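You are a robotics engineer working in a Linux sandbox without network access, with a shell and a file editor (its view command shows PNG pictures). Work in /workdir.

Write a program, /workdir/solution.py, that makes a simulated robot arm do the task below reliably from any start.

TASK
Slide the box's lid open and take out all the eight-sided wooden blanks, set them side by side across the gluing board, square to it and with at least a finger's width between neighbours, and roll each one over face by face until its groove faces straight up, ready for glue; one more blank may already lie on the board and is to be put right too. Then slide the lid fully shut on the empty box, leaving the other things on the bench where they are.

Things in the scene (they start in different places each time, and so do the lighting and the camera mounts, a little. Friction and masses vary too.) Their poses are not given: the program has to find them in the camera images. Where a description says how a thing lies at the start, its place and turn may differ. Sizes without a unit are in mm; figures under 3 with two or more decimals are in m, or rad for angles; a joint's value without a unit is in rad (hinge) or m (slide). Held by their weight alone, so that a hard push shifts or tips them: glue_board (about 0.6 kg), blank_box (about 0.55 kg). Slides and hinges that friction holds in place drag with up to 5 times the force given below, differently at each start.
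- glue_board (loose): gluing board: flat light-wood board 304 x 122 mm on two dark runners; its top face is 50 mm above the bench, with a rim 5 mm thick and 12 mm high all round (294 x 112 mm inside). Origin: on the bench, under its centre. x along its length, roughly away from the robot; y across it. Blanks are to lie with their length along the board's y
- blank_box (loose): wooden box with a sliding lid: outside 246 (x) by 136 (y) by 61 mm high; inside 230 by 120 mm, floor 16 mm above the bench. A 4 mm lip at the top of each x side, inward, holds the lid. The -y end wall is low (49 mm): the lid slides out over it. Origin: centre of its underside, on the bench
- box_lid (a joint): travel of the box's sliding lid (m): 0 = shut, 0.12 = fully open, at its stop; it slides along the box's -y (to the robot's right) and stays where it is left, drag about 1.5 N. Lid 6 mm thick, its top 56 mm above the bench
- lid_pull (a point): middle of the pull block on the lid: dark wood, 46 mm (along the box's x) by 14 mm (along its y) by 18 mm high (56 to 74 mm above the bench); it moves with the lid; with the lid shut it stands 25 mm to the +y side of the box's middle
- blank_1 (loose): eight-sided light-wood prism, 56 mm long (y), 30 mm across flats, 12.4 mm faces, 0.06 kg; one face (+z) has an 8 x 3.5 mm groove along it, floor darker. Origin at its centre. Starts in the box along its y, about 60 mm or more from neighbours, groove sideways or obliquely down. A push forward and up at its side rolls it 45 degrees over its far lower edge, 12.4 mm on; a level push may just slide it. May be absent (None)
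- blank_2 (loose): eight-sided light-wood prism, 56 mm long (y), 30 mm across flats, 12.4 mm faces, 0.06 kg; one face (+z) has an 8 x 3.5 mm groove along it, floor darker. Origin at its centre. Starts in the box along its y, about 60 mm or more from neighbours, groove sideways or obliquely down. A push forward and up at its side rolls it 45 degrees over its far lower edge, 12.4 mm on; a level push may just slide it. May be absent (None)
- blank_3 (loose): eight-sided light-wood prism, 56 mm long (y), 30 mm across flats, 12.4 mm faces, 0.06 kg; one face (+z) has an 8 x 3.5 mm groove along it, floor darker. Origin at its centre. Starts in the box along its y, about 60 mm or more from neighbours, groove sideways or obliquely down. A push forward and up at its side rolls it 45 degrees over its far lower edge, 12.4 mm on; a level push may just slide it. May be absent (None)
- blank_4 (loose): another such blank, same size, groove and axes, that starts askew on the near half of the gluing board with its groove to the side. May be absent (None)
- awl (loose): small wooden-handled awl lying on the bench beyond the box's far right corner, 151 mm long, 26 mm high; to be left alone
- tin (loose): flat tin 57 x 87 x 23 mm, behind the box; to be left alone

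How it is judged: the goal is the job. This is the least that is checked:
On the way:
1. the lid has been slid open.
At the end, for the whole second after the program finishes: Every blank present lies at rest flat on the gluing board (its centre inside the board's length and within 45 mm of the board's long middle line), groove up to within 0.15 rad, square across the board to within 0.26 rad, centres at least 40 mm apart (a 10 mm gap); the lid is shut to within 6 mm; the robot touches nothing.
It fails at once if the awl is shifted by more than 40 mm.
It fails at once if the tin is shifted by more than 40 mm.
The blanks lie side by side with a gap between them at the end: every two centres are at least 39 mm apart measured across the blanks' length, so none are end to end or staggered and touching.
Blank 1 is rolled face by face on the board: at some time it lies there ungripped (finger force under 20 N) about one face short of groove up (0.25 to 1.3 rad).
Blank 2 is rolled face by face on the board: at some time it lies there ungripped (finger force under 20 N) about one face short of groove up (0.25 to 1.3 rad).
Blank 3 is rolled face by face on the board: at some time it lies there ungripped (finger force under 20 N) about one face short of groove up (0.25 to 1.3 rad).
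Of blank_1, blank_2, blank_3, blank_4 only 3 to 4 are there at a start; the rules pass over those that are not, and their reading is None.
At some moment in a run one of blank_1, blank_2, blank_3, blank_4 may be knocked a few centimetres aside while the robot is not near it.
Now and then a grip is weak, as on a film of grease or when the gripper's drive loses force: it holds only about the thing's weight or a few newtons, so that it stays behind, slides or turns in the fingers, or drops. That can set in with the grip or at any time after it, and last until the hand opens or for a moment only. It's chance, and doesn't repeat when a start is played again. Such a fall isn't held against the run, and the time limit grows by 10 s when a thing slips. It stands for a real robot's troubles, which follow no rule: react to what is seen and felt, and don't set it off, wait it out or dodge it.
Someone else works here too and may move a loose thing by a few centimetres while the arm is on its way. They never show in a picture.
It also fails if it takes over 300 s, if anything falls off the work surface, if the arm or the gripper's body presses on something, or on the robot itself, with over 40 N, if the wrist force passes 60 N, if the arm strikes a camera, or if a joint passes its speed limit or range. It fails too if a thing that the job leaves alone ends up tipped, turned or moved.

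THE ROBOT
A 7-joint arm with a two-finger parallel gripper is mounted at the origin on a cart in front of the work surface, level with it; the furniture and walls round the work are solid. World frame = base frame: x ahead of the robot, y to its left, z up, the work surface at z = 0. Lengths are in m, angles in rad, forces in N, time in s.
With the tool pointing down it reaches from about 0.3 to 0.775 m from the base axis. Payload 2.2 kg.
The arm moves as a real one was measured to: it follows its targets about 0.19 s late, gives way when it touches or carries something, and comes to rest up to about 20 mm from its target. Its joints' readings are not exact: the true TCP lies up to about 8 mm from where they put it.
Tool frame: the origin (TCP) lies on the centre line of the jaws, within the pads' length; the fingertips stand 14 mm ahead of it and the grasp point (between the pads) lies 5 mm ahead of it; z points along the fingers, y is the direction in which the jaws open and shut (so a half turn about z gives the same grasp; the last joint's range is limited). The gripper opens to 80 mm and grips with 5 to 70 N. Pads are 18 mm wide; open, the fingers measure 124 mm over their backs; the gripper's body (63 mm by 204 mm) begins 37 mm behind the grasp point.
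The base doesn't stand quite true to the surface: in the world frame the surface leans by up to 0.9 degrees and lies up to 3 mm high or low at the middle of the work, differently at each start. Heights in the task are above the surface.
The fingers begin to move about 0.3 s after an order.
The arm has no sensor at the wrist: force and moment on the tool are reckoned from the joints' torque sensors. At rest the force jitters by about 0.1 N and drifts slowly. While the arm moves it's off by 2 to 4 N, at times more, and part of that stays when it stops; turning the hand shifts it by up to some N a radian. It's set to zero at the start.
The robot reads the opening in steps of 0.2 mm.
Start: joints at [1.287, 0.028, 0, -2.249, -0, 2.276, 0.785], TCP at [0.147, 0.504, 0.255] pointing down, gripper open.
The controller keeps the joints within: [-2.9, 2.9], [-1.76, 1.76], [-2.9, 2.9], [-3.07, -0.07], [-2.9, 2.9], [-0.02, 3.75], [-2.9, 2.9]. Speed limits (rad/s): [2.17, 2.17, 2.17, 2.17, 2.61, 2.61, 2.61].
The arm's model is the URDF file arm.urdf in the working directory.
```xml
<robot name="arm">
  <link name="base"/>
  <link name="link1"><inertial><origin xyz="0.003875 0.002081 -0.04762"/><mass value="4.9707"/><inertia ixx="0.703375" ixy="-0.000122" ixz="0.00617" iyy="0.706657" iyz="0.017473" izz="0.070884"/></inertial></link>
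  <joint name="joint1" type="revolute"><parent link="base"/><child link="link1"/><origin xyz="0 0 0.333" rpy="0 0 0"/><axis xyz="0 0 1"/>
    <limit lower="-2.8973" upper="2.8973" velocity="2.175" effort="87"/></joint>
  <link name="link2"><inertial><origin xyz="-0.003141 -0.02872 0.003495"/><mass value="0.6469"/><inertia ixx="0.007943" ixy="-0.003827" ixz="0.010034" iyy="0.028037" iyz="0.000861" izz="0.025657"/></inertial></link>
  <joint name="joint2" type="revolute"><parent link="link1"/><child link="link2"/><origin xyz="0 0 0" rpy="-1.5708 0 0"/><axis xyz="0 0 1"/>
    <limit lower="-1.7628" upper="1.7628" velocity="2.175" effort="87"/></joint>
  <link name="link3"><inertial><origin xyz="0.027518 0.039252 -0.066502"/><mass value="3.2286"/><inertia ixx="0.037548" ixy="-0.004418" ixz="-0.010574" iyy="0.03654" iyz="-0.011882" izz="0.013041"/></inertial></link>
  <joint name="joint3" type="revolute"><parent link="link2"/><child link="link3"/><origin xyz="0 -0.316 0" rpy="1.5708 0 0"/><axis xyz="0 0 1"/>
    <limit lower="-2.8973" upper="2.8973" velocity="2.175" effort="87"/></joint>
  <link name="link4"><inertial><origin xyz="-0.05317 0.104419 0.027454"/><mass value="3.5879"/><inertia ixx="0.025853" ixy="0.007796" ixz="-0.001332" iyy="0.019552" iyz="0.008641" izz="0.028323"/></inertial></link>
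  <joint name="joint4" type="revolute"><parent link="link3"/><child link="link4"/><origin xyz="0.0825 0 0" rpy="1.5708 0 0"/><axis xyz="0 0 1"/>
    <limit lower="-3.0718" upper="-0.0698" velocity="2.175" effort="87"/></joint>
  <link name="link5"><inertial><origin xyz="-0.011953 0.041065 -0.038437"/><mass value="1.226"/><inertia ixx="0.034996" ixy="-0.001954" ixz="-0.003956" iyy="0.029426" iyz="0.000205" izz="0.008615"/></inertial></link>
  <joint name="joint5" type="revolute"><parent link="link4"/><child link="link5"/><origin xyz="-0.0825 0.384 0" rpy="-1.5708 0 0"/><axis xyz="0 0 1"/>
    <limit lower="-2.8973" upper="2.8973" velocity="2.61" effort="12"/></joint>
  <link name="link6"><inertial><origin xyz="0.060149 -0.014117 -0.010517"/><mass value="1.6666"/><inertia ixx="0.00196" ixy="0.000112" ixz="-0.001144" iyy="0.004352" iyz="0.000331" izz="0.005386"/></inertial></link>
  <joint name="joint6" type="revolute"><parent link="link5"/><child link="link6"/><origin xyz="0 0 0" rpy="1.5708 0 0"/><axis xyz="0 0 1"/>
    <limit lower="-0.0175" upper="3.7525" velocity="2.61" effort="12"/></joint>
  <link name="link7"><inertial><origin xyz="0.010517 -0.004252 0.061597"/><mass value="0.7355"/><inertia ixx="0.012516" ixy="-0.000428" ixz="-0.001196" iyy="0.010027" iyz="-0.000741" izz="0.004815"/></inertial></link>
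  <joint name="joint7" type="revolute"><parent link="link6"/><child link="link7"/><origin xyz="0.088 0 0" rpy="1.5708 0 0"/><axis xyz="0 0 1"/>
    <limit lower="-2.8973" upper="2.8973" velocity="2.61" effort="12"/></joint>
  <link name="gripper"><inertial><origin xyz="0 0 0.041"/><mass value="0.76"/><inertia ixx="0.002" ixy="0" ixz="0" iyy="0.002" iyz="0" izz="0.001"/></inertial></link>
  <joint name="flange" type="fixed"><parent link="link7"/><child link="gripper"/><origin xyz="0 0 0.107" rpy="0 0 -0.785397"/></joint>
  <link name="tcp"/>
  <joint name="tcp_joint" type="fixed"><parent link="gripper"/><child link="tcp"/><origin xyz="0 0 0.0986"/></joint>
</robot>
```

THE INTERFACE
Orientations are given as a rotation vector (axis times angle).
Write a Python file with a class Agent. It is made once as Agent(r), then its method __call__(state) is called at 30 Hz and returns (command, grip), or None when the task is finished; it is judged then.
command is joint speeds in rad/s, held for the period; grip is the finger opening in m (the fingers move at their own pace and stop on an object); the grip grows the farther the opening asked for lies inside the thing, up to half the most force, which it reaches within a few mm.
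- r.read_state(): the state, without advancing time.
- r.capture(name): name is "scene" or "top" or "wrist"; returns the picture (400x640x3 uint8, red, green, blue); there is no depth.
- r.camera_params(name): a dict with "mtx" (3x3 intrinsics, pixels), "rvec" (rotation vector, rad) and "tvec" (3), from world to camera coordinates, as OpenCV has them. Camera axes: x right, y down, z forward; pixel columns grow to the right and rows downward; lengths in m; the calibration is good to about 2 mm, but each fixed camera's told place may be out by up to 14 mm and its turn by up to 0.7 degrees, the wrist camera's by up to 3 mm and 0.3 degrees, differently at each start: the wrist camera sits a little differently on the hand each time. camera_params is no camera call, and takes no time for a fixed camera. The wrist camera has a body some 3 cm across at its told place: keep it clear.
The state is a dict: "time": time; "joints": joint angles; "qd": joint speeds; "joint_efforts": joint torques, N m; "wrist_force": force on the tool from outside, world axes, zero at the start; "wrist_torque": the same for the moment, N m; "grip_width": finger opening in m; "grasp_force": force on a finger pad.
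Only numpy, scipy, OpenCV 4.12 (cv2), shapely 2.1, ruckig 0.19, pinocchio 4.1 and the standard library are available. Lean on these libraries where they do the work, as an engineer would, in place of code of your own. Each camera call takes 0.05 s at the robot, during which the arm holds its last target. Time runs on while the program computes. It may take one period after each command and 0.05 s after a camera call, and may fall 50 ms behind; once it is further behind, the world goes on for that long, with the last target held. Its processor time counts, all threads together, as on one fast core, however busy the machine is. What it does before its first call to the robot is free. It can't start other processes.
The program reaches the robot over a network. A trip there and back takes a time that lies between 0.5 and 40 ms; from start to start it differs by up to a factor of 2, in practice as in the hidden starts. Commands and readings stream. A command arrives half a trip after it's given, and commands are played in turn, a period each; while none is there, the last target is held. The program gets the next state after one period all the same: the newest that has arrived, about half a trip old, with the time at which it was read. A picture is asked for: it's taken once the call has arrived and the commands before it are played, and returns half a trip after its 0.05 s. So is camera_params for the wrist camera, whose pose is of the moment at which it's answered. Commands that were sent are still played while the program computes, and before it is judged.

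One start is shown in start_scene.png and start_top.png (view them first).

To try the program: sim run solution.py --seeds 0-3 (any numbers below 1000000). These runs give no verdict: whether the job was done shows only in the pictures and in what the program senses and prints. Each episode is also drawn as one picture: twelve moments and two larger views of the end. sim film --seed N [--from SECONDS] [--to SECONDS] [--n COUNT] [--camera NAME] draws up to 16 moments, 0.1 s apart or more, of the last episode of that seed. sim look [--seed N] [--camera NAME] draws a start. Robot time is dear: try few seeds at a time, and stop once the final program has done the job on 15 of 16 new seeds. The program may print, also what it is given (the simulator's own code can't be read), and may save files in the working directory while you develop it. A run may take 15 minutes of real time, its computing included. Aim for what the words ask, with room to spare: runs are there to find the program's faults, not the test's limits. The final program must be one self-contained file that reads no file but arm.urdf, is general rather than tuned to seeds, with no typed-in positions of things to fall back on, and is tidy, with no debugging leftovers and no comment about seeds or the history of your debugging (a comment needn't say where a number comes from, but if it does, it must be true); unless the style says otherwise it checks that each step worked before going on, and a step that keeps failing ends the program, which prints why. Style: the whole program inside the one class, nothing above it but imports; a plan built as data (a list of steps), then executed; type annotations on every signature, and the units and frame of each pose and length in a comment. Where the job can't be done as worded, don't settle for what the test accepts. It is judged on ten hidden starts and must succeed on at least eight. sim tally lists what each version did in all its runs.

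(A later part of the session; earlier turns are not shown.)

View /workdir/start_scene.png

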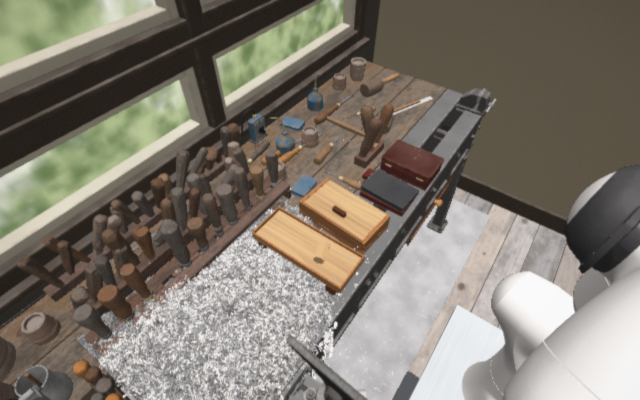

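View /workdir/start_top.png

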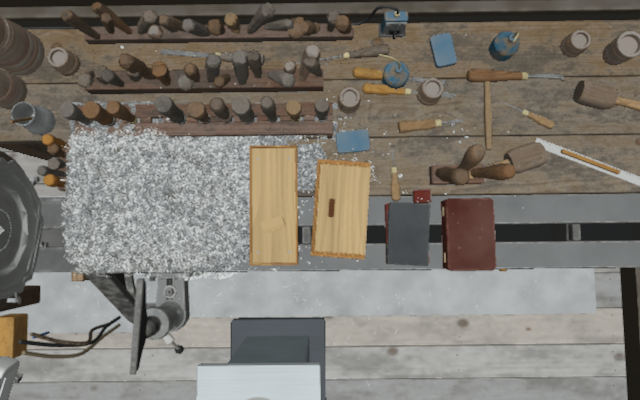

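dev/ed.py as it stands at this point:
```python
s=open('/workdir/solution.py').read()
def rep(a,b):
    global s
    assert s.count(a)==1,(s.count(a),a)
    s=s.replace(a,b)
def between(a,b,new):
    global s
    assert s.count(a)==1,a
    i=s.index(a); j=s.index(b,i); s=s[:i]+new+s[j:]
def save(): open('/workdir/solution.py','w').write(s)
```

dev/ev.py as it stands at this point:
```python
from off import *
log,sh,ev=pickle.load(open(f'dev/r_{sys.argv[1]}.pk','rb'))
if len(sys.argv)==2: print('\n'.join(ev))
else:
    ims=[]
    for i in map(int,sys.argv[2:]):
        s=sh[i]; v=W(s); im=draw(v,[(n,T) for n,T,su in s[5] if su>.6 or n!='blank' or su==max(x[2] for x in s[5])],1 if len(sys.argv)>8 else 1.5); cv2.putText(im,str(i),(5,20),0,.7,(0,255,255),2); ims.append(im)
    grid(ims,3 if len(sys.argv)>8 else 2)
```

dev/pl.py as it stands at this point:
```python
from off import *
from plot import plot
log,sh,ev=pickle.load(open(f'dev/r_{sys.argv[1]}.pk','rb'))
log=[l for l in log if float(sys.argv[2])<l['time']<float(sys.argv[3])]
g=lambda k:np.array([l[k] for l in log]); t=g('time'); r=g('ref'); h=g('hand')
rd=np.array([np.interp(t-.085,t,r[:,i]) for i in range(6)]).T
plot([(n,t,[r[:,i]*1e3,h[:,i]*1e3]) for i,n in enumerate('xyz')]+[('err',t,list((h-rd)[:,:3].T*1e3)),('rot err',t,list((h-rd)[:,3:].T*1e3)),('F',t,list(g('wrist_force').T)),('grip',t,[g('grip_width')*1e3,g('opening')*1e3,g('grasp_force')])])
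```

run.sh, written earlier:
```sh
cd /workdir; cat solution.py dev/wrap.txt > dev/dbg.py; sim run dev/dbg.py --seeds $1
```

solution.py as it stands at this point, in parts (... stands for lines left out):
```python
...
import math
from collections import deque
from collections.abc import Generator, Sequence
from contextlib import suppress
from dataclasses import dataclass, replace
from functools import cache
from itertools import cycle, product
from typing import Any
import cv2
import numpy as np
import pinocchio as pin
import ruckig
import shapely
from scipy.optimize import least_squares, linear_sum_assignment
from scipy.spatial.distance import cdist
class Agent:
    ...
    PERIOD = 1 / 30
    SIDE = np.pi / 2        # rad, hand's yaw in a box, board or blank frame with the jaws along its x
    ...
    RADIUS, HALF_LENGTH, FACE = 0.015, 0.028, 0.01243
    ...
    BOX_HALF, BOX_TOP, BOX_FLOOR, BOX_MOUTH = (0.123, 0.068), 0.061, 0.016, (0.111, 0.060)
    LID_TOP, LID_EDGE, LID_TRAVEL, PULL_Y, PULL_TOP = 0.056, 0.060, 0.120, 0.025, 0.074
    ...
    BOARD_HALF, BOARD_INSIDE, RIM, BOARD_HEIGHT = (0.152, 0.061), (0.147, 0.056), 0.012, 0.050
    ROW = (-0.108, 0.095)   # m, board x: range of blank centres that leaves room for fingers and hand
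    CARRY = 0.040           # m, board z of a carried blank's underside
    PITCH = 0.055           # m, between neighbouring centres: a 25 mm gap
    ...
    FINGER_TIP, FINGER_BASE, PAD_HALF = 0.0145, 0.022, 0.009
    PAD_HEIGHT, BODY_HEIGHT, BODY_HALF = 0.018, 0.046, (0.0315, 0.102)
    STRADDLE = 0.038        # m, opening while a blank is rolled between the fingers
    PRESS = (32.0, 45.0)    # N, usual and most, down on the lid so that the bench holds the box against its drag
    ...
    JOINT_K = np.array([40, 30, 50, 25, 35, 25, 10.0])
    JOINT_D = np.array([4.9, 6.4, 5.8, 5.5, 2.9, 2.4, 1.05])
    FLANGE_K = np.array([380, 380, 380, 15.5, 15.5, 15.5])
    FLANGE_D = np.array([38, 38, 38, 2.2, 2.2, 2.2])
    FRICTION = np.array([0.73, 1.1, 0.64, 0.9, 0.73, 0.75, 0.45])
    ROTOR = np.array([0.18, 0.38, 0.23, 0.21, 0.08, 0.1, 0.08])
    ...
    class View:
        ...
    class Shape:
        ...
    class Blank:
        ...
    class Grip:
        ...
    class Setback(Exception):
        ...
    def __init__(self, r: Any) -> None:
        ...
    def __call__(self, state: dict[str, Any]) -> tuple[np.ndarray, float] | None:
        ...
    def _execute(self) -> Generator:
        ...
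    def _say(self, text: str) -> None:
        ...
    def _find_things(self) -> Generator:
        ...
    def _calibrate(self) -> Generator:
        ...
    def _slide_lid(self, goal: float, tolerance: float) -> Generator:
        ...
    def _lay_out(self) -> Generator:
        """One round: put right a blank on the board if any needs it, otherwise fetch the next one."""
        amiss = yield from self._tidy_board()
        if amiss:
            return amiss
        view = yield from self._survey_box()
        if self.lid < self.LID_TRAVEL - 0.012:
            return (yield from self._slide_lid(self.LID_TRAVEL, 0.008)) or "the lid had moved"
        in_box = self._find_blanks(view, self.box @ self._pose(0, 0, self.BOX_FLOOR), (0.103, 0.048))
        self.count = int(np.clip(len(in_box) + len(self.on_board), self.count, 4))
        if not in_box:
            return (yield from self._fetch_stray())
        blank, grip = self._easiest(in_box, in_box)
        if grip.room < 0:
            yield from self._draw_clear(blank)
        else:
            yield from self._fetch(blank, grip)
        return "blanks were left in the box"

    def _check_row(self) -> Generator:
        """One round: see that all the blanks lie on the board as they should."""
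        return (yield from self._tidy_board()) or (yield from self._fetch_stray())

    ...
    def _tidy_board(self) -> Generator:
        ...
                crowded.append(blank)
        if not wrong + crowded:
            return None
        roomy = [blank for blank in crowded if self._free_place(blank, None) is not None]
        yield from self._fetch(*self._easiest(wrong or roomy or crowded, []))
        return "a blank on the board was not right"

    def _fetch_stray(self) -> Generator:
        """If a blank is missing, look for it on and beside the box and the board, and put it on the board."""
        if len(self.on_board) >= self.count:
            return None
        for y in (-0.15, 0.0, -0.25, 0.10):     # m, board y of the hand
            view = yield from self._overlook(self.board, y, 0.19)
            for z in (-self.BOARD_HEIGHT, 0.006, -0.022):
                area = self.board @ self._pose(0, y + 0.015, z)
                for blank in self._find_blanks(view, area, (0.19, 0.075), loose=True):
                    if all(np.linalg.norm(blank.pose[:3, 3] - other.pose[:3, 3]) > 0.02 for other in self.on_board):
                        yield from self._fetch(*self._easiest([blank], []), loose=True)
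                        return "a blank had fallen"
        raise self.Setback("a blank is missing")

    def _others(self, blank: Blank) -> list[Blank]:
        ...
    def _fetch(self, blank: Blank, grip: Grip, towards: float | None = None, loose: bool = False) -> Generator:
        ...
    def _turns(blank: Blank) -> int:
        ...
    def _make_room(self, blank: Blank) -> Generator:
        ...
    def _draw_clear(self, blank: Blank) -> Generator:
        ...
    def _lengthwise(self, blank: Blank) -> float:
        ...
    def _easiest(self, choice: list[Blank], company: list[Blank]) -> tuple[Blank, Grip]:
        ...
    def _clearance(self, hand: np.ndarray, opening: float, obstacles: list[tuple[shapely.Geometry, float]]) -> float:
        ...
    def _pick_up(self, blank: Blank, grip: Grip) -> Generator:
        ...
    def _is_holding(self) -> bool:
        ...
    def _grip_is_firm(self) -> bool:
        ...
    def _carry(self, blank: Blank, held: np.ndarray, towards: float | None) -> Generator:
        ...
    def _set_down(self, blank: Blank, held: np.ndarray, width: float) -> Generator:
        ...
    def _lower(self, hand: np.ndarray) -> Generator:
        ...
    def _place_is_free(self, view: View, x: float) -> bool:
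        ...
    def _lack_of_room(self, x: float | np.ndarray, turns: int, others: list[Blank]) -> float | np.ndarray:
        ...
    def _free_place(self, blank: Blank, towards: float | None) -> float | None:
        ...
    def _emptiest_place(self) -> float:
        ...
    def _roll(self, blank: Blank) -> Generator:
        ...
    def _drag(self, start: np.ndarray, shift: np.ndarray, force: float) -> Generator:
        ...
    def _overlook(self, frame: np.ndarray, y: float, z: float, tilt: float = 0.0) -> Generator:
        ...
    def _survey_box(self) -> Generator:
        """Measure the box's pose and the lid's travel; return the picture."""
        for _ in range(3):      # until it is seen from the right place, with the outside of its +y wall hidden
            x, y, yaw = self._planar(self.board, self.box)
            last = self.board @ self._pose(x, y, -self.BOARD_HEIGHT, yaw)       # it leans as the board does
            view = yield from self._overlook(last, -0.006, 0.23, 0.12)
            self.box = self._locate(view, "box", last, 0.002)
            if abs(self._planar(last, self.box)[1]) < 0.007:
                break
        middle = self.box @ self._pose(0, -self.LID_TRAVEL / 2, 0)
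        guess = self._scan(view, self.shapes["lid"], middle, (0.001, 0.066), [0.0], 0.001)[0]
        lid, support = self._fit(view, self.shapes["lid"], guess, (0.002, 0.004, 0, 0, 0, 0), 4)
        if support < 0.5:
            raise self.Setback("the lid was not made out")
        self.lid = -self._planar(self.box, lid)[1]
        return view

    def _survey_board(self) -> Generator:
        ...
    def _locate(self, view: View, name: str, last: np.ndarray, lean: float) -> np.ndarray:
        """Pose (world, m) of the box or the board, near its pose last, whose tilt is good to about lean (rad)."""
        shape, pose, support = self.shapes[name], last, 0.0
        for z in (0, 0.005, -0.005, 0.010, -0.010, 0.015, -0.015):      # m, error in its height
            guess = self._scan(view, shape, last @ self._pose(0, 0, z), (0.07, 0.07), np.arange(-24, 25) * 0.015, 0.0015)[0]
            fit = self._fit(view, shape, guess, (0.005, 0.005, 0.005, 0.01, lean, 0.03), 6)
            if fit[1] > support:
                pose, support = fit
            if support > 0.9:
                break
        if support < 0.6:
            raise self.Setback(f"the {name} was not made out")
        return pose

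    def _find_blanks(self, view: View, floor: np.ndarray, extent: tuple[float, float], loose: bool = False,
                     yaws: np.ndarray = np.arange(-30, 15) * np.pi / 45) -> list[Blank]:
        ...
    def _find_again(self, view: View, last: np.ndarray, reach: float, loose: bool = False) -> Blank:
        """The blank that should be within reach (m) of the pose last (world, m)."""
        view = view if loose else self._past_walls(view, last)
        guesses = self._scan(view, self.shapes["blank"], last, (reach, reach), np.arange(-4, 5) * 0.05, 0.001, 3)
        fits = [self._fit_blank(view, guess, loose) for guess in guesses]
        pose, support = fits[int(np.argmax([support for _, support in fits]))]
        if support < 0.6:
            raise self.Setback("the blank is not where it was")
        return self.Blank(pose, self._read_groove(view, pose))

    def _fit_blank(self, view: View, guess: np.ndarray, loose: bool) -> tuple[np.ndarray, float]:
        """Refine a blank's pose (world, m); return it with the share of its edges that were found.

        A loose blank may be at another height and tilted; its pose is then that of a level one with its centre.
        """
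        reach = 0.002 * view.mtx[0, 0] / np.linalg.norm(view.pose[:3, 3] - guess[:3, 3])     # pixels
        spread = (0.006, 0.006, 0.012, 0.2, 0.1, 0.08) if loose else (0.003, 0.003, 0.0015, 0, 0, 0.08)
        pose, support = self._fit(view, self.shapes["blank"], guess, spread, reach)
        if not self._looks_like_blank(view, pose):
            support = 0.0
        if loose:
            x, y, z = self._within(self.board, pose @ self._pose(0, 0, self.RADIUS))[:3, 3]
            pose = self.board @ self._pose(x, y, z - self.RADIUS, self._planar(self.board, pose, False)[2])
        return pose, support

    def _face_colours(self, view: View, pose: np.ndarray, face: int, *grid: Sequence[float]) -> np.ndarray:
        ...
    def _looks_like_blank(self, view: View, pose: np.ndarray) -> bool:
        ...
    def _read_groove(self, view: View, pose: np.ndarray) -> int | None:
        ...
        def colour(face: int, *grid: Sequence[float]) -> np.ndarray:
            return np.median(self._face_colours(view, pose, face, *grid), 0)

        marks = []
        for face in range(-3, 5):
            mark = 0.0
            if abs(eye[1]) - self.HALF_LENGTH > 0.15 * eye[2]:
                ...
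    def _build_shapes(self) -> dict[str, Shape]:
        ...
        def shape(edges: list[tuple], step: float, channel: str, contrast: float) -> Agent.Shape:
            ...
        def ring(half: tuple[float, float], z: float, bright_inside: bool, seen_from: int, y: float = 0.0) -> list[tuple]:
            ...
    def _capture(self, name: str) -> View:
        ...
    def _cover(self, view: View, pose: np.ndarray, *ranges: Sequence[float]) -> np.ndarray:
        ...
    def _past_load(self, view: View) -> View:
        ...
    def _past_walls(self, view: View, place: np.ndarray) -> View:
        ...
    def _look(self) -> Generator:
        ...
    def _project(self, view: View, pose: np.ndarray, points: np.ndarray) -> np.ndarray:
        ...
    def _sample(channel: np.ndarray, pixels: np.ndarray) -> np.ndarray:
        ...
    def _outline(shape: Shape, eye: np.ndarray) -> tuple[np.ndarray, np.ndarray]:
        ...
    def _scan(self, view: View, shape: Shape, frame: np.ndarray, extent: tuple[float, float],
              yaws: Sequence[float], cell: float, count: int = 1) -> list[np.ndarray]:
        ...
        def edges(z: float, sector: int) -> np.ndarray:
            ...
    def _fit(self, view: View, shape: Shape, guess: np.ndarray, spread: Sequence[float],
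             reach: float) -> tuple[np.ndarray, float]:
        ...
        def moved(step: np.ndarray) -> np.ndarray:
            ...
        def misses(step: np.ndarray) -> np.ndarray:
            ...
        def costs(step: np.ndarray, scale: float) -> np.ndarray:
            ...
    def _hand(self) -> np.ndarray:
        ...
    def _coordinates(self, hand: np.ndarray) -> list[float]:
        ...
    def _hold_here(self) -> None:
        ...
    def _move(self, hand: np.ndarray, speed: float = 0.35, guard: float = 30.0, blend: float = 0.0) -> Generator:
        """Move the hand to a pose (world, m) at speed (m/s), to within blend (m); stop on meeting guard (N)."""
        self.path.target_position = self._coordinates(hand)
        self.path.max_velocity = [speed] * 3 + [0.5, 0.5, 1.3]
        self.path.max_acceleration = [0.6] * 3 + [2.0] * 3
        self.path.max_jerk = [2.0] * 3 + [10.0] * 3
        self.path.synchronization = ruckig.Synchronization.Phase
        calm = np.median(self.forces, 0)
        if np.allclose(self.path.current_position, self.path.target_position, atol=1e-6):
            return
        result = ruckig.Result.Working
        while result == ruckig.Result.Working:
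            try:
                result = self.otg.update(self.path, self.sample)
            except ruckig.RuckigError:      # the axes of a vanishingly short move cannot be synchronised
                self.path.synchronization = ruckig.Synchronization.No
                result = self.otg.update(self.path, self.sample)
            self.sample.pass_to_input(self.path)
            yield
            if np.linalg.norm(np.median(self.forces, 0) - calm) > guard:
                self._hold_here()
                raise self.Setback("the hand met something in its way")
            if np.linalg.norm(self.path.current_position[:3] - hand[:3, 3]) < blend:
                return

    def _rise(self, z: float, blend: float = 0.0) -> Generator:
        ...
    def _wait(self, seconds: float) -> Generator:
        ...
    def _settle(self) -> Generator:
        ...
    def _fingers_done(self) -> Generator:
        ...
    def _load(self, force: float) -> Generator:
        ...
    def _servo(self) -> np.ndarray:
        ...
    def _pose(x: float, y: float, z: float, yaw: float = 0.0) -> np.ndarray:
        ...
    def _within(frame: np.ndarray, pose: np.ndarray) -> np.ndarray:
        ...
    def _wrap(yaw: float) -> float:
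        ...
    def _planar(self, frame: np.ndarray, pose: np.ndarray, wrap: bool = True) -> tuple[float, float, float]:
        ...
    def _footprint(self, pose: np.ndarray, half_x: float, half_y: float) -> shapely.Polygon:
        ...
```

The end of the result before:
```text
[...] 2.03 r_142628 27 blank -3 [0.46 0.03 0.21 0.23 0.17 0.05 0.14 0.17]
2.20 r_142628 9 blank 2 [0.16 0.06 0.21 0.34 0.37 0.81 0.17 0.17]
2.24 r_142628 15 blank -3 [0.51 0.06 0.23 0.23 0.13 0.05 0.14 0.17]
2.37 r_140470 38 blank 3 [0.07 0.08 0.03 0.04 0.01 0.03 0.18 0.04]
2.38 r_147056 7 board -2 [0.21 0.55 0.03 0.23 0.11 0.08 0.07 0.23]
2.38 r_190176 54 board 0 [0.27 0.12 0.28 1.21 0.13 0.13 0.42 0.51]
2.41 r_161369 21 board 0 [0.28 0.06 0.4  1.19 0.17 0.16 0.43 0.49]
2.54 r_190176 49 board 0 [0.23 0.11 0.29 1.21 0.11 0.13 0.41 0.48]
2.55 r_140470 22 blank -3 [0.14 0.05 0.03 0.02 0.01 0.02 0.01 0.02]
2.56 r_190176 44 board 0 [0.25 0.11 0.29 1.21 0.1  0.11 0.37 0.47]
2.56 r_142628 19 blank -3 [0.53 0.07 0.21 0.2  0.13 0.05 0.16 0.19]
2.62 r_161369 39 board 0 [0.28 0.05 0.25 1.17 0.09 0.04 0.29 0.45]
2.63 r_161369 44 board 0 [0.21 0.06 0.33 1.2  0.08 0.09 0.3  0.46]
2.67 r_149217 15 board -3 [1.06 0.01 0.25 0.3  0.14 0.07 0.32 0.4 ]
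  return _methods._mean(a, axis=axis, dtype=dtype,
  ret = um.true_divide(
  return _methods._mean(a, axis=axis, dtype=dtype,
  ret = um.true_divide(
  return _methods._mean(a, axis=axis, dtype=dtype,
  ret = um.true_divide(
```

```bash
cd /workdir; cat > dev/e10.py <<'E'
from ed import *
rep("if abs(eye[1]) - self.HALF_LENGTH > 0.15 * eye[2]:","if face and abs(eye[1]) - self.HALF_LENGTH > 0.2 * eye[2]:")
save()
E
python dev/e10.py; time bash dev/run.sh 4,5,7,8
```

```text
seed 4: ran (117.26 s, 5.38 s of it while the program computed)
  peaks (forces smoothed over 0.04 s; joint_speed as a share of its limit): {'wrist_N': 36.37, 'joint_speed': 0.47}
  printed:
    tag 142628
    [  0.0 s] done: find the box and the board
    [  6.4 s] done: calibrate the wrist camera
    [ 26.7 s] done: slide the lid open
    [101.8 s] done: lay out and roll the blanks
    [113.4 s] done: slide the lid shut
    [115.2 s] done: check the row of blanks
    rolls ['-2@69', '-1@82', '0@94', '-3@3', '-2@15', '-1@28', '0@40', '3@-71', '2@-84', '1@-96', '0@-109', '2@-28', '1@-40', '0@-53']
    fix [1.2328 1.0795 2.9142] lid 0.0 final [([42.97, -2.79, 0.02], 0), ([95.83, -0.53, -0.0], 0), ([-107.36, -3.22, -0.01], 0), ([-51.01, -2.24, 0.0], 0)]
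seed 5: ran (137.72 s, 6.77 s of it while the program computed)
  peaks (forces smoothed over 0.04 s; joint_speed as a share of its limit): {'wrist_N': 36.55, 'joint_speed': 0.48}; upsets: ['blank_4 knocked at 63.4 s']
  printed:
    tag 149217
    [  0.0 s] done: find the box and the board
    [  6.1 s] done: calibrate the wrist camera
    [ 27.1 s] done: slide the lid open
    [ 84.2 s] lay out and roll the blanks: the blank shifted in the fingers
    [122.2 s] done: lay out and roll the blanks
    [133.8 s] done: slide the lid shut
    [135.6 s] done: check the row of blanks
    rolls ['-2@70', '-1@81', '0@94', '-3@3', '-2@14', '-1@26', '0@38', '2@-83', '1@-95', '0@-108', '3@-15', '2@-26', '1@-38', '0@-50']
    fix [-0.1327  1.5677  2.0966] lid 0.1 final [([-48.71, -1.88, -0.01], 0), ([97.87, -1.23, -0.01], 0), ([-106.43, -3.02, -0.0], 0), ([39.8, -1.45, -0.01], 0)]
seed 7: ran (141.72 s, 7.97 s of it while the program computed)
  peaks (forces smoothed over 0.04 s; joint_speed as a share of its limit): {'wrist_N': 36.78, 'joint_speed': 0.49}; upsets: ['blank_2 knocked at 33.3 s']
  printed:
    tag 181786
    [  0.0 s] done: find the box and the board
    [  6.5 s] done: calibrate the wrist camera
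    [ 26.9 s] done: slide the lid open
    [109.7 s] lay out and roll the blanks: the blank must be set down afresh before it can roll on
    [125.8 s] done: lay out and roll the blanks
    [137.4 s] done: slide the lid shut
    [139.2 s] done: check the row of blanks
    rolls ['-2@69', '-1@80', '0@93', '3@-71', '2@-82', '1@-94', '0@-107', '2@-25', '1@-36', '0@-49', '-3@15', '-2@25', '-1@37', '-1@26', '0@39']
    fix [ 1.6739  0.1575 -0.2142] lid 0.6 final [([41.4, -1.51, -0.0], 0), ([-46.85, -2.47, -0.0], 0), ([95.26, -1.06, -0.0], 0), ([-105.09, -3.42, 0.01], 0)]
seed 8: ran (112.07 s, 5.7 s of it while the program computed)
  peaks (forces smoothed over 0.04 s; joint_speed as a share of its limit): {'wrist_N': 35.84, 'joint_speed': 0.52}; upsets: ['blank_4 knocked at 17.2 s']
  printed:
    tag 161247
    [  0.0 s] done: find the box and the board
    [  6.4 s] done: calibrate the wrist camera
    [ 27.1 s] done: slide the lid open
    [ 54.4 s] lay out and roll the blanks: the grip did not hold
    [ 96.7 s] done: lay out and roll the blanks
    [108.2 s] done: slide the lid shut
    [110.0 s] done: check the row of blanks
    rolls ['-2@69', '-1@81', '0@94', '2@-83', '1@-95', '0@-108', '-3@3', '-2@14', '-1@26', '0@39']
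    fix [ 2.2223 -0.1062 -0.2964] lid 0.2 final [([-105.77, -2.9, -0.0], 0), ([40.45, -2.07, -0.01], 0), ([95.76, -1.3, -0.01], 0)]
seed 4 drawn, picture: /workdir/pics/film_23_4.png
seed 5 drawn, picture: /workdir/pics/film_23_5.png
seed 7 drawn, picture: /workdir/pics/film_23_7.png
seed 8 drawn, picture: /workdir/pics/film_23_8.png
4 run

real	6m18.001s
user	0m0.078s
sys	0m0.013s
```

```bash
cd /workdir; python dev/ev.py 181786 | grep -E " box | lid |load" | cut -c1-110; python dev/ev.py 149217 | awk '$1>74 && $1<92' | cut -c1-130; python dev/pl.py 149217 77 86
```

View /workdir/pics/film_23_7.png

View /workdir/dev/m.png

```text
0.0 SAY done: find the box and the board
4.8 #2 box [ 0.5405 -0.167   0.0032 -0.0098 -0.0128  0.2466] 1.00
4.8 #2 lid [ 0.5445 -0.1825  0.0034 -0.0098 -0.0128  0.2466] 1.00
8.0 #4 box [ 0.5399 -0.1658  0.003  -0.0101 -0.0128  0.2464] 1.00
8.0 #4 lid [ 0.544  -0.1814  0.0032 -0.0101 -0.0128  0.2464] 1.00
9.7 #5 lid [ 0.5451 -0.1774  0.0032 -0.0102 -0.0128  0.2504] 0.75
12.0 load 32.0 [ 1.5011 33.7413 55.6903] [ 0.14   -0.1393 33.1939]
14.0 load 0.0 [ 1.9684 26.299  56.5334] [0.9479 2.2172 3.3125]
16.1 #6 box [ 0.5374 -0.1661  0.0088 -0.0076 -0.0128  0.2471] 0.62
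16.1 #6 box [ 0.5353 -0.1668  0.0134 -0.0079 -0.0128  0.247 ] 0.61
16.1 #6 box [ 0.5401 -0.1655  0.003  -0.0097 -0.0129  0.2469] 1.00
16.1 #6 lid [ 0.5459 -0.1879  0.0033 -0.0097 -0.0129  0.2469] 1.00
16.7 #7 box [ 0.54   -0.1655  0.003  -0.0102 -0.0129  0.2474] 1.00
16.7 #7 lid [ 0.5458 -0.188   0.0032 -0.0102 -0.0129  0.2474] 1.00
18.3 #8 lid [ 0.5466 -0.1844  0.0032 -0.0102 -0.0129  0.25  ] 0.75
20.6 load 32.0 [ 1.1421 26.52   55.6184] [-2.3462  1.6994 32.5367]
24.6 load 0.0 [  0.4978 -68.6904  55.0956] [-2.851   1.7409 -0.6139]
26.9 #9 box [ 0.5377 -0.1667  0.0088 -0.0084 -0.0128  0.2478] 0.62
26.9 #9 box [ 0.5356 -0.1673  0.0134 -0.0084 -0.0128  0.2477] 0.61
26.9 #9 box [ 0.5404 -0.166   0.0029 -0.0098 -0.0129  0.2475] 1.00
26.9 #9 lid [ 0.5689 -0.2781  0.0041 -0.0098 -0.0129  0.2475] 1.00
26.9 SAY done: slide the lid open
46.2 #17 box [ 0.5378 -0.167   0.0088 -0.0102 -0.0159  0.2468] 0.62
46.2 #17 box [ 0.5356 -0.1676  0.0135 -0.0094 -0.0159  0.2471] 0.61
46.2 #17 box [ 0.5405 -0.1662  0.003  -0.0096 -0.0159  0.2471] 1.00
46.2 #17 lid [ 0.5692 -0.2784  0.0041 -0.0096 -0.0159  0.2471] 1.00
66.2 #25 box [ 0.5404 -0.1663  0.003  -0.0099 -0.0137  0.2471] 1.00
66.2 #25 lid [ 0.5689 -0.2785  0.0042 -0.0099 -0.0137  0.2471] 1.00
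84.2 #32 box [ 0.5404 -0.166   0.003  -0.0095 -0.0136  0.2464] 1.00
84.2 #32 lid [ 0.5688 -0.2781  0.0041 -0.0095 -0.0136  0.2464] 1.00
89.2 load 7.0 [-97.9038 -10.1853  45.8512] [-1.0672 -2.9377  9.406 ]
91.5 load 0.0 [-68.543   -3.3839  46.1329] [-2.3377 -2.4475  1.8073]
96.4 #35 box [ 0.5405 -0.1661  0.003  -0.009  -0.0145  0.2475] 1.00
96.4 #35 lid [ 0.569  -0.2783  0.004  -0.009  -0.0145  0.2475] 1.00
125.8 #47 box [ 0.5404 -0.1663  0.003  -0.0099 -0.0125  0.2473] 1.00
125.8 #47 lid [ 0.5688 -0.2785  0.0042 -0.0099 -0.0125  0.2473] 1.00
126.5 #48 box [ 0.5378 -0.1667  0.0086 -0.0112 -0.0125  0.2469] 0.62
126.5 #48 box [ 0.5357 -0.1673  0.0133 -0.0111 -0.0125  0.2469] 0.61
126.5 #48 box [ 0.5404 -0.1659  0.003  -0.0102 -0.0125  0.2471] 1.00
126.5 #48 lid [ 0.5688 -0.278   0.0042 -0.0102 -0.0125  0.2471] 1.00
128.4 #49 lid [ 0.5683 -0.2751  0.0042 -0.0103 -0.0124  0.2529] 0.71
130.7 load 32.0 [ -1.1188 -65.6811  53.9366] [-5.8401  1.5657 34.2624]
135.3 load 0.0 [ 0.7977 50.6842 56.992 ] [ 1.2224 -2.9875  3.3243]
137.4 #50 box [ 0.54   -0.1653  0.003  -0.01   -0.0125  0.2456] 1.00
137.4 #50 lid [ 0.5402 -0.1659  0.003  -0.01   -0.0125  0.2456] 1.00
137.4 SAY done: slide the lid shut
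75.7 #28 box [ 0.5381 -0.1995  0.0011 -0.0028 -0.0085 -0.1242] 1.00
75.7 #28 lid [ 0.5238 -0.3159  0.0014 -0.0028 -0.0085 -0.1242] 1.00
75.7 #28   blank(board) [-0.0024 -0.1782 -0.0378 -0.09  ] groove None [0.95] hand [ -2.8298 -13.6947 217.4908]
75.7 #28   blank(board) [-0.0641 -0.1809 -0.0428 -0.0842] groove None [0.79] hand [ 58.2712  -5.7978 222.4647]
77.8 #29   blank(board) [-0.0016 -0.1748 -0.0378 -0.0874] groove 2 [1.] hand [-0.5948 -3.1712 62.071 ]
82.5 #30 board [ 0.5503 -0.0094  0.054  -0.0048 -0.0082 -0.0382] 0.95
84.2 SAY lay out and roll the blanks: the blank shifted in the fingers
86.4 #31 board [ 0.5516 -0.0125  0.055  -0.0033 -0.0108 -0.0426] 1.00
86.4 #31   blank(board) [-0.0796 -0.0027  0.0009 -0.0036] groove 2 [0.92] hand [ 80.0305  58.4957 178.3219]
86.4 #31   blank(board) [ 0.0979 -0.0012 -0.0005 -0.0081] groove 0 [0.92] hand [-97.6713  55.9333 179.7769]
86.4 #31   blank(board) [ 0.0399 -0.0016  0.0001 -0.0135] groove 0 [0.89] hand [-39.9958  56.5663 179.1829]
88.2 #32   blank(board) [-0.0819 -0.0004 -0.0004 -0.004 ] groove 2 [0.94] hand [ 2.7111 -1.7269 44.5204]
91.2 #33 board [ 0.5501 -0.0096  0.054  -0.0034 -0.0108 -0.0392] 0.95
```

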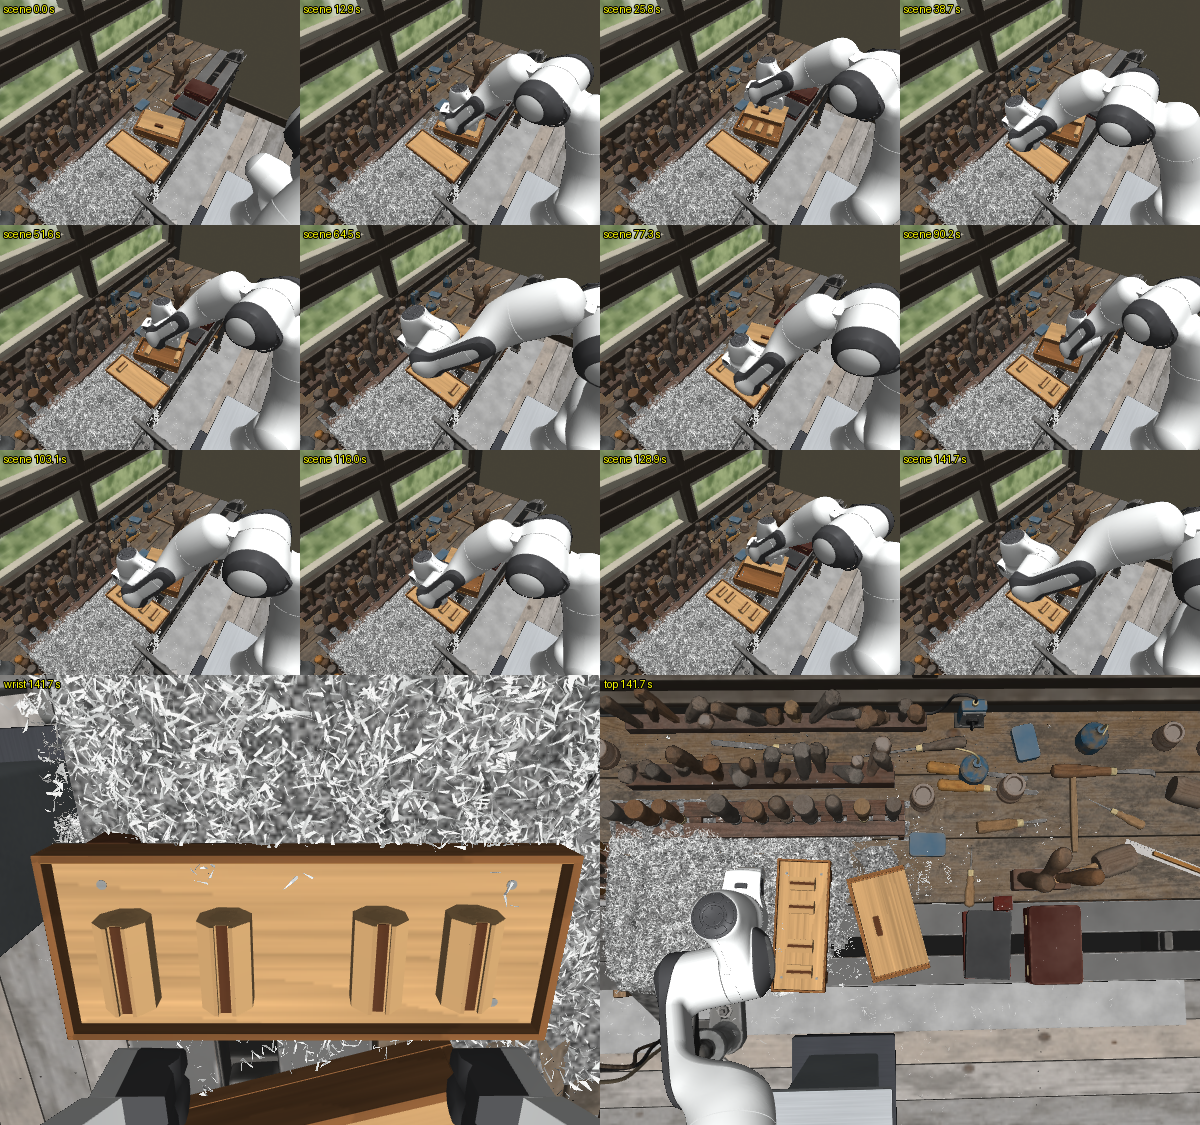

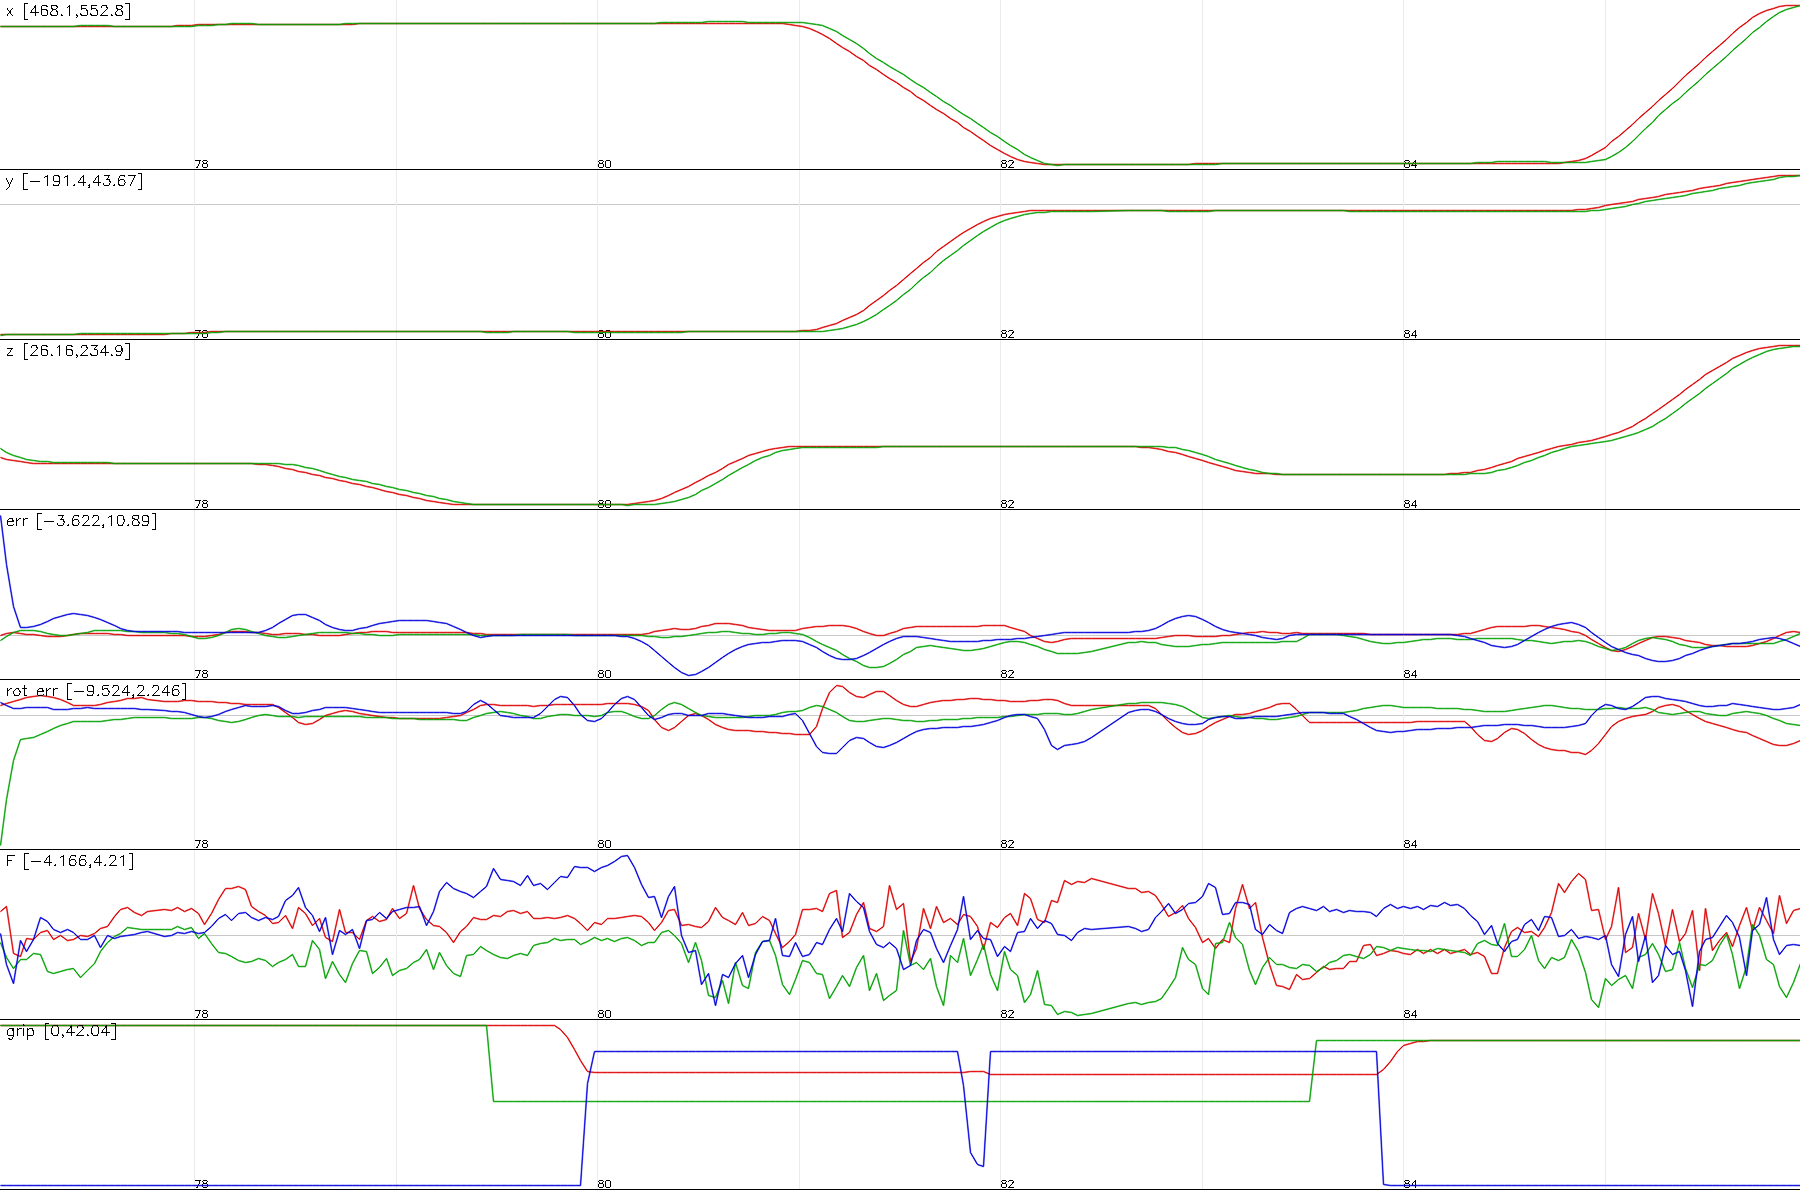

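```bash
cd /workdir; cat > dev/e11.py <<'E'
from ed import *
rep("last = self.board @ self._pose(x, y, -self.BOARD_HEIGHT, yaw)       # it leans as the board does","last = self.board @ self._pose(x, y, self._within(self.board, self.box)[2, 3], yaw)     # leans like the board")
rep('''        if support < 0.6:
            raise self.Setback(f"the {name}''','''        if support < 0.72:
            raise self.Setback(f"the {name}''')
between("        reach = 0.002 * view.mtx[0, 0]","        if not self._looks_like","""        distance = np.linalg.norm(view.pose[:3, 3] - guess[:3, 3])      # m
        rise = 0.0015 if distance < 0.2 else 0.0        # m; from afar the surface tells the height best
        spread = (0.006, 0.006, 0.012, 0.2, 0.1, 0.08) if loose else (0.003, 0.003, rise, 0, 0, 0.08)
        pose, support = self._fit(view, self.shapes["blank"], guess, spread, 0.002 * view.mtx[0, 0] / distance)
""")
rep('''        if not in_box:
            return (yield from self._fetch_stray())
''','''        if len(in_box) + len(self.on_board) < self.count:
            return (yield from self._fetch_stray(in_box))
        if not in_box:
            return None
''')
rep('''        return (yield from self._tidy_board()) or (yield from self._fetch_stray())
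''','''        amiss = yield from self._tidy_board()
        if not amiss and len(self.on_board) < self.count:
            amiss = yield from self._fetch_stray([])
        return amiss
''')
between("    def _fetch_stray","        for y in (-0.15",'''    def _fetch_stray(self, in_box: list[Blank]) -> Generator:
        """Look for a missing blank on and beside the box and the board, and put it on the board."""
''')
rep("> 0.02 for other in self.on_board):","> 0.022 for other in self.on_board + in_box):")
rep("self._easiest([blank], []), loose=True)","self._easiest([blank], in_box), loose=True)")
rep('''            if np.linalg.norm(np.median(self.forces, 0) - calm) > guard:
''','''            force = np.median(self.forces, 0) - calm
            if -force @ way > guard or np.linalg.norm(force) > guard + 12:
''')
rep('''        result = ruckig.Result.Working
        while''','''        way = hand[:3, 3] - self.path.current_position[:3]
        way /= np.linalg.norm(way) + 1e-9
        result = ruckig.Result.Working
        while''')
save()
E
python dev/e11.py; cat > dev/drop.txt <<'E'
_B=Agent
class Agent(_B):
    drops=None; t0=None
    def _carry(s,blank,held,towards):
        if s.drops is None: s.drops=list(np.roll([.15,.3,.4,.22,.5],s.tag%5))[:3]
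        if s.drops and abs(s._planar(s.box,blank.pose)[1])<.05:
            s.t0=s.state['time']+s.drops.pop(0); print('drop at %.1f'%s.t0); s.bad-=2
        yield from super()._carry(blank,held,towards)
    def __call__(s,st):
        o=super().__call__(st)
        if o is not None and s.t0 and s.t0<st['time']<s.t0+.25: return o[0],.036
        return o
E
for f in dev/r_*.pk; do mv $f dev/old/m_$(basename $f); done; cat solution.py dev/wrap.txt dev/drop.txt > dev/dbg2.py; time sim run dev/dbg2.py --seeds 9-12
```

```text
seed 9: ran (209.82 s, 23.53 s of it while the program computed)
  peaks (forces smoothed over 0.04 s; joint_speed as a share of its limit): {'wrist_N': 37.14, 'joint_speed': 0.53}; upsets: ['blank_4 knocked at 43.6 s']
  printed:
    tag 147201
    [  0.0 s] done: find the box and the board
    [  7.1 s] done: calibrate the wrist camera
    [ 27.7 s] done: slide the lid open
    drop at 62.0
    [ 63.0 s] lay out and roll the blanks: the blank slipped out of the fingers
    drop at 89.3
    [ 90.8 s] lay out and roll the blanks: the blank slipped out of the fingers
    drop at 100.1
    [101.3 s] lay out and roll the blanks: the blank slipped out of the fingers
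    [113.1 s] lay out and roll the blanks: the hand met something in its way
    [124.8 s] lay out and roll the blanks: the blank is not where it was
    [133.6 s] lay out and roll the blanks: the blank is not where it was
    [142.8 s] lay out and roll the blanks: the blank is not where it was
    [154.7 s] lay out and roll the blanks: the grip did not hold
    [163.4 s] lay out and roll the blanks: the blank is not where it was
    [175.0 s] lay out and roll the blanks: the hand met something in its way
    [199.1 s] lay out and roll the blanks: the blank is not where it was
    [207.8 s] lay out and roll the blanks: the blank is not where it was
    [207.8 s] giving up, could not lay out and roll the blanks: the blank is not where it was
    rolls ['-2@69', '-1@80', '0@92', '1@-95', '0@-108', '-1@81', '0@93']
    fix [ 1.6521  2.2276 -0.239 ] lid 116.4 final [([94.88, 1.29, -0.01], 0), ([-106.04, -2.98, -0.0], 0)]
seed 10: ran (180.92 s, 17.58 s of it while the program computed)
  peaks (forces smoothed over 0.04 s; joint_speed as a share of its limit): {'wrist_N': 36.38, 'joint_speed': 0.52}; upsets: ['blank_2 knocked at 17.9 s']
  printed:
    tag 160788
    [  0.0 s] done: find the box and the board
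    [  7.2 s] done: calibrate the wrist camera
    [ 27.8 s] done: slide the lid open
    drop at 53.0
    drop at 83.0
    [ 84.4 s] lay out and roll the blanks: the blank slipped out of the fingers
    [ 94.2 s] lay out and roll the blanks: the grip did not hold
    drop at 103.9
    [105.0 s] lay out and roll the blanks: the blank slipped out of the fingers
    [112.7 s] lay out and roll the blanks: the blank is not where it was
    [120.9 s] lay out and roll the blanks: the blank is not where it was
    [129.3 s] lay out and roll the blanks: the blank is not where it was
    [137.7 s] lay out and roll the blanks: the blank is not where it was
    [145.9 s] lay out and roll the blanks: the blank is not where it was
    [154.2 s] lay out and roll the blanks: the blank is not where it was
    [162.1 s] lay out and roll the blanks: the blank is not where it was
    [170.0 s] lay out and roll the blanks: the blank is not where it was
    [178.5 s] lay out and roll the blanks: the blank is not where it was
    rolls ['-2@70', '-1@81', '0@94', '-3@3', '-2@14', '-1@26', '0@39']
    fix [ 3.3636 -0.8628  1.7492] lid 116.5 final [([40.38, -1.63, -0.01], 0), ([95.8, -0.6, -0.01], 0)]
seed 11: ran (28.61 s, 0.78 s of it while the program computed)
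  peaks (forces smoothed over 0.04 s; joint_speed as a share of its limit): {'wrist_N': 1.29, 'joint_speed': 0.46}; upsets: ['blank_3 knocked at 25.6 s']
  printed:
    tag 166776
    [  0.0 s] done: find the box and the board
    [  6.4 s] done: calibrate the wrist camera
    [  9.8 s] slide the lid open: the box has been moved
    [ 13.2 s] slide the lid open: the box has been moved
    [ 16.7 s] slide the lid open: the box has been moved
    [ 20.2 s] slide the lid open: the box has been moved
    [ 23.7 s] slide the lid open: the box has been moved
    [ 27.1 s] slide the lid open: the box has been moved
    rolls []
    fix [4.3179 1.707  1.2906] lid 19.0 final [([-88.26, 1.39, -0.15], -2)]
seed 12: ran (153.65 s, 23.78 s of it while the program computed)
  peaks (forces smoothed over 0.04 s; joint_speed as a share of its limit): {'wrist_N': 35.78, 'joint_speed': 0.49}; upsets: ['blank_2 knocked at 16.7 s']
  printed:
    tag 173990
    [  0.0 s] done: find the box and the board
    [  7.1 s] done: calibrate the wrist camera
    [ 27.6 s] done: slide the lid open
    drop at 52.3
    [ 53.7 s] lay out and roll the blanks: the blank slipped out of the fingers
    drop at 63.0
    [ 64.3 s] lay out and roll the blanks: the blank slipped out of the fingers
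    [ 75.5 s] lay out and roll the blanks: the blank is not where it was
    [ 87.2 s] lay out and roll the blanks: the blank is not where it was
    [ 96.0 s] lay out and roll the blanks: the blank is not where it was
    [104.4 s] lay out and roll the blanks: the blank is not where it was
    [116.0 s] lay out and roll the blanks: the grip did not hold
    [131.4 s] lay out and roll the blanks: the blank is not where it was
    [140.8 s] lay out and roll the blanks: the blank is not where it was
    [151.8 s] lay out and roll the blanks: the blank is not where it was
    rolls ['-2@69', '-1@82', '0@94']
    fix [ 0.5054  0.8601 -1.2758] lid 118.3 final [([97.56, -0.76, 0.06], 0)]
seed 9 drawn, picture: /workdir/pics/film_27_9.png
seed 10 drawn, picture: /workdir/pics/film_27_10.png
seed 11 drawn, picture: /workdir/pics/film_27_11.png
seed 12 drawn, picture: /workdir/pics/film_27_12.png
4 run

real	10m57.733s
user	0m0.051s
sys	0m0.013s
```

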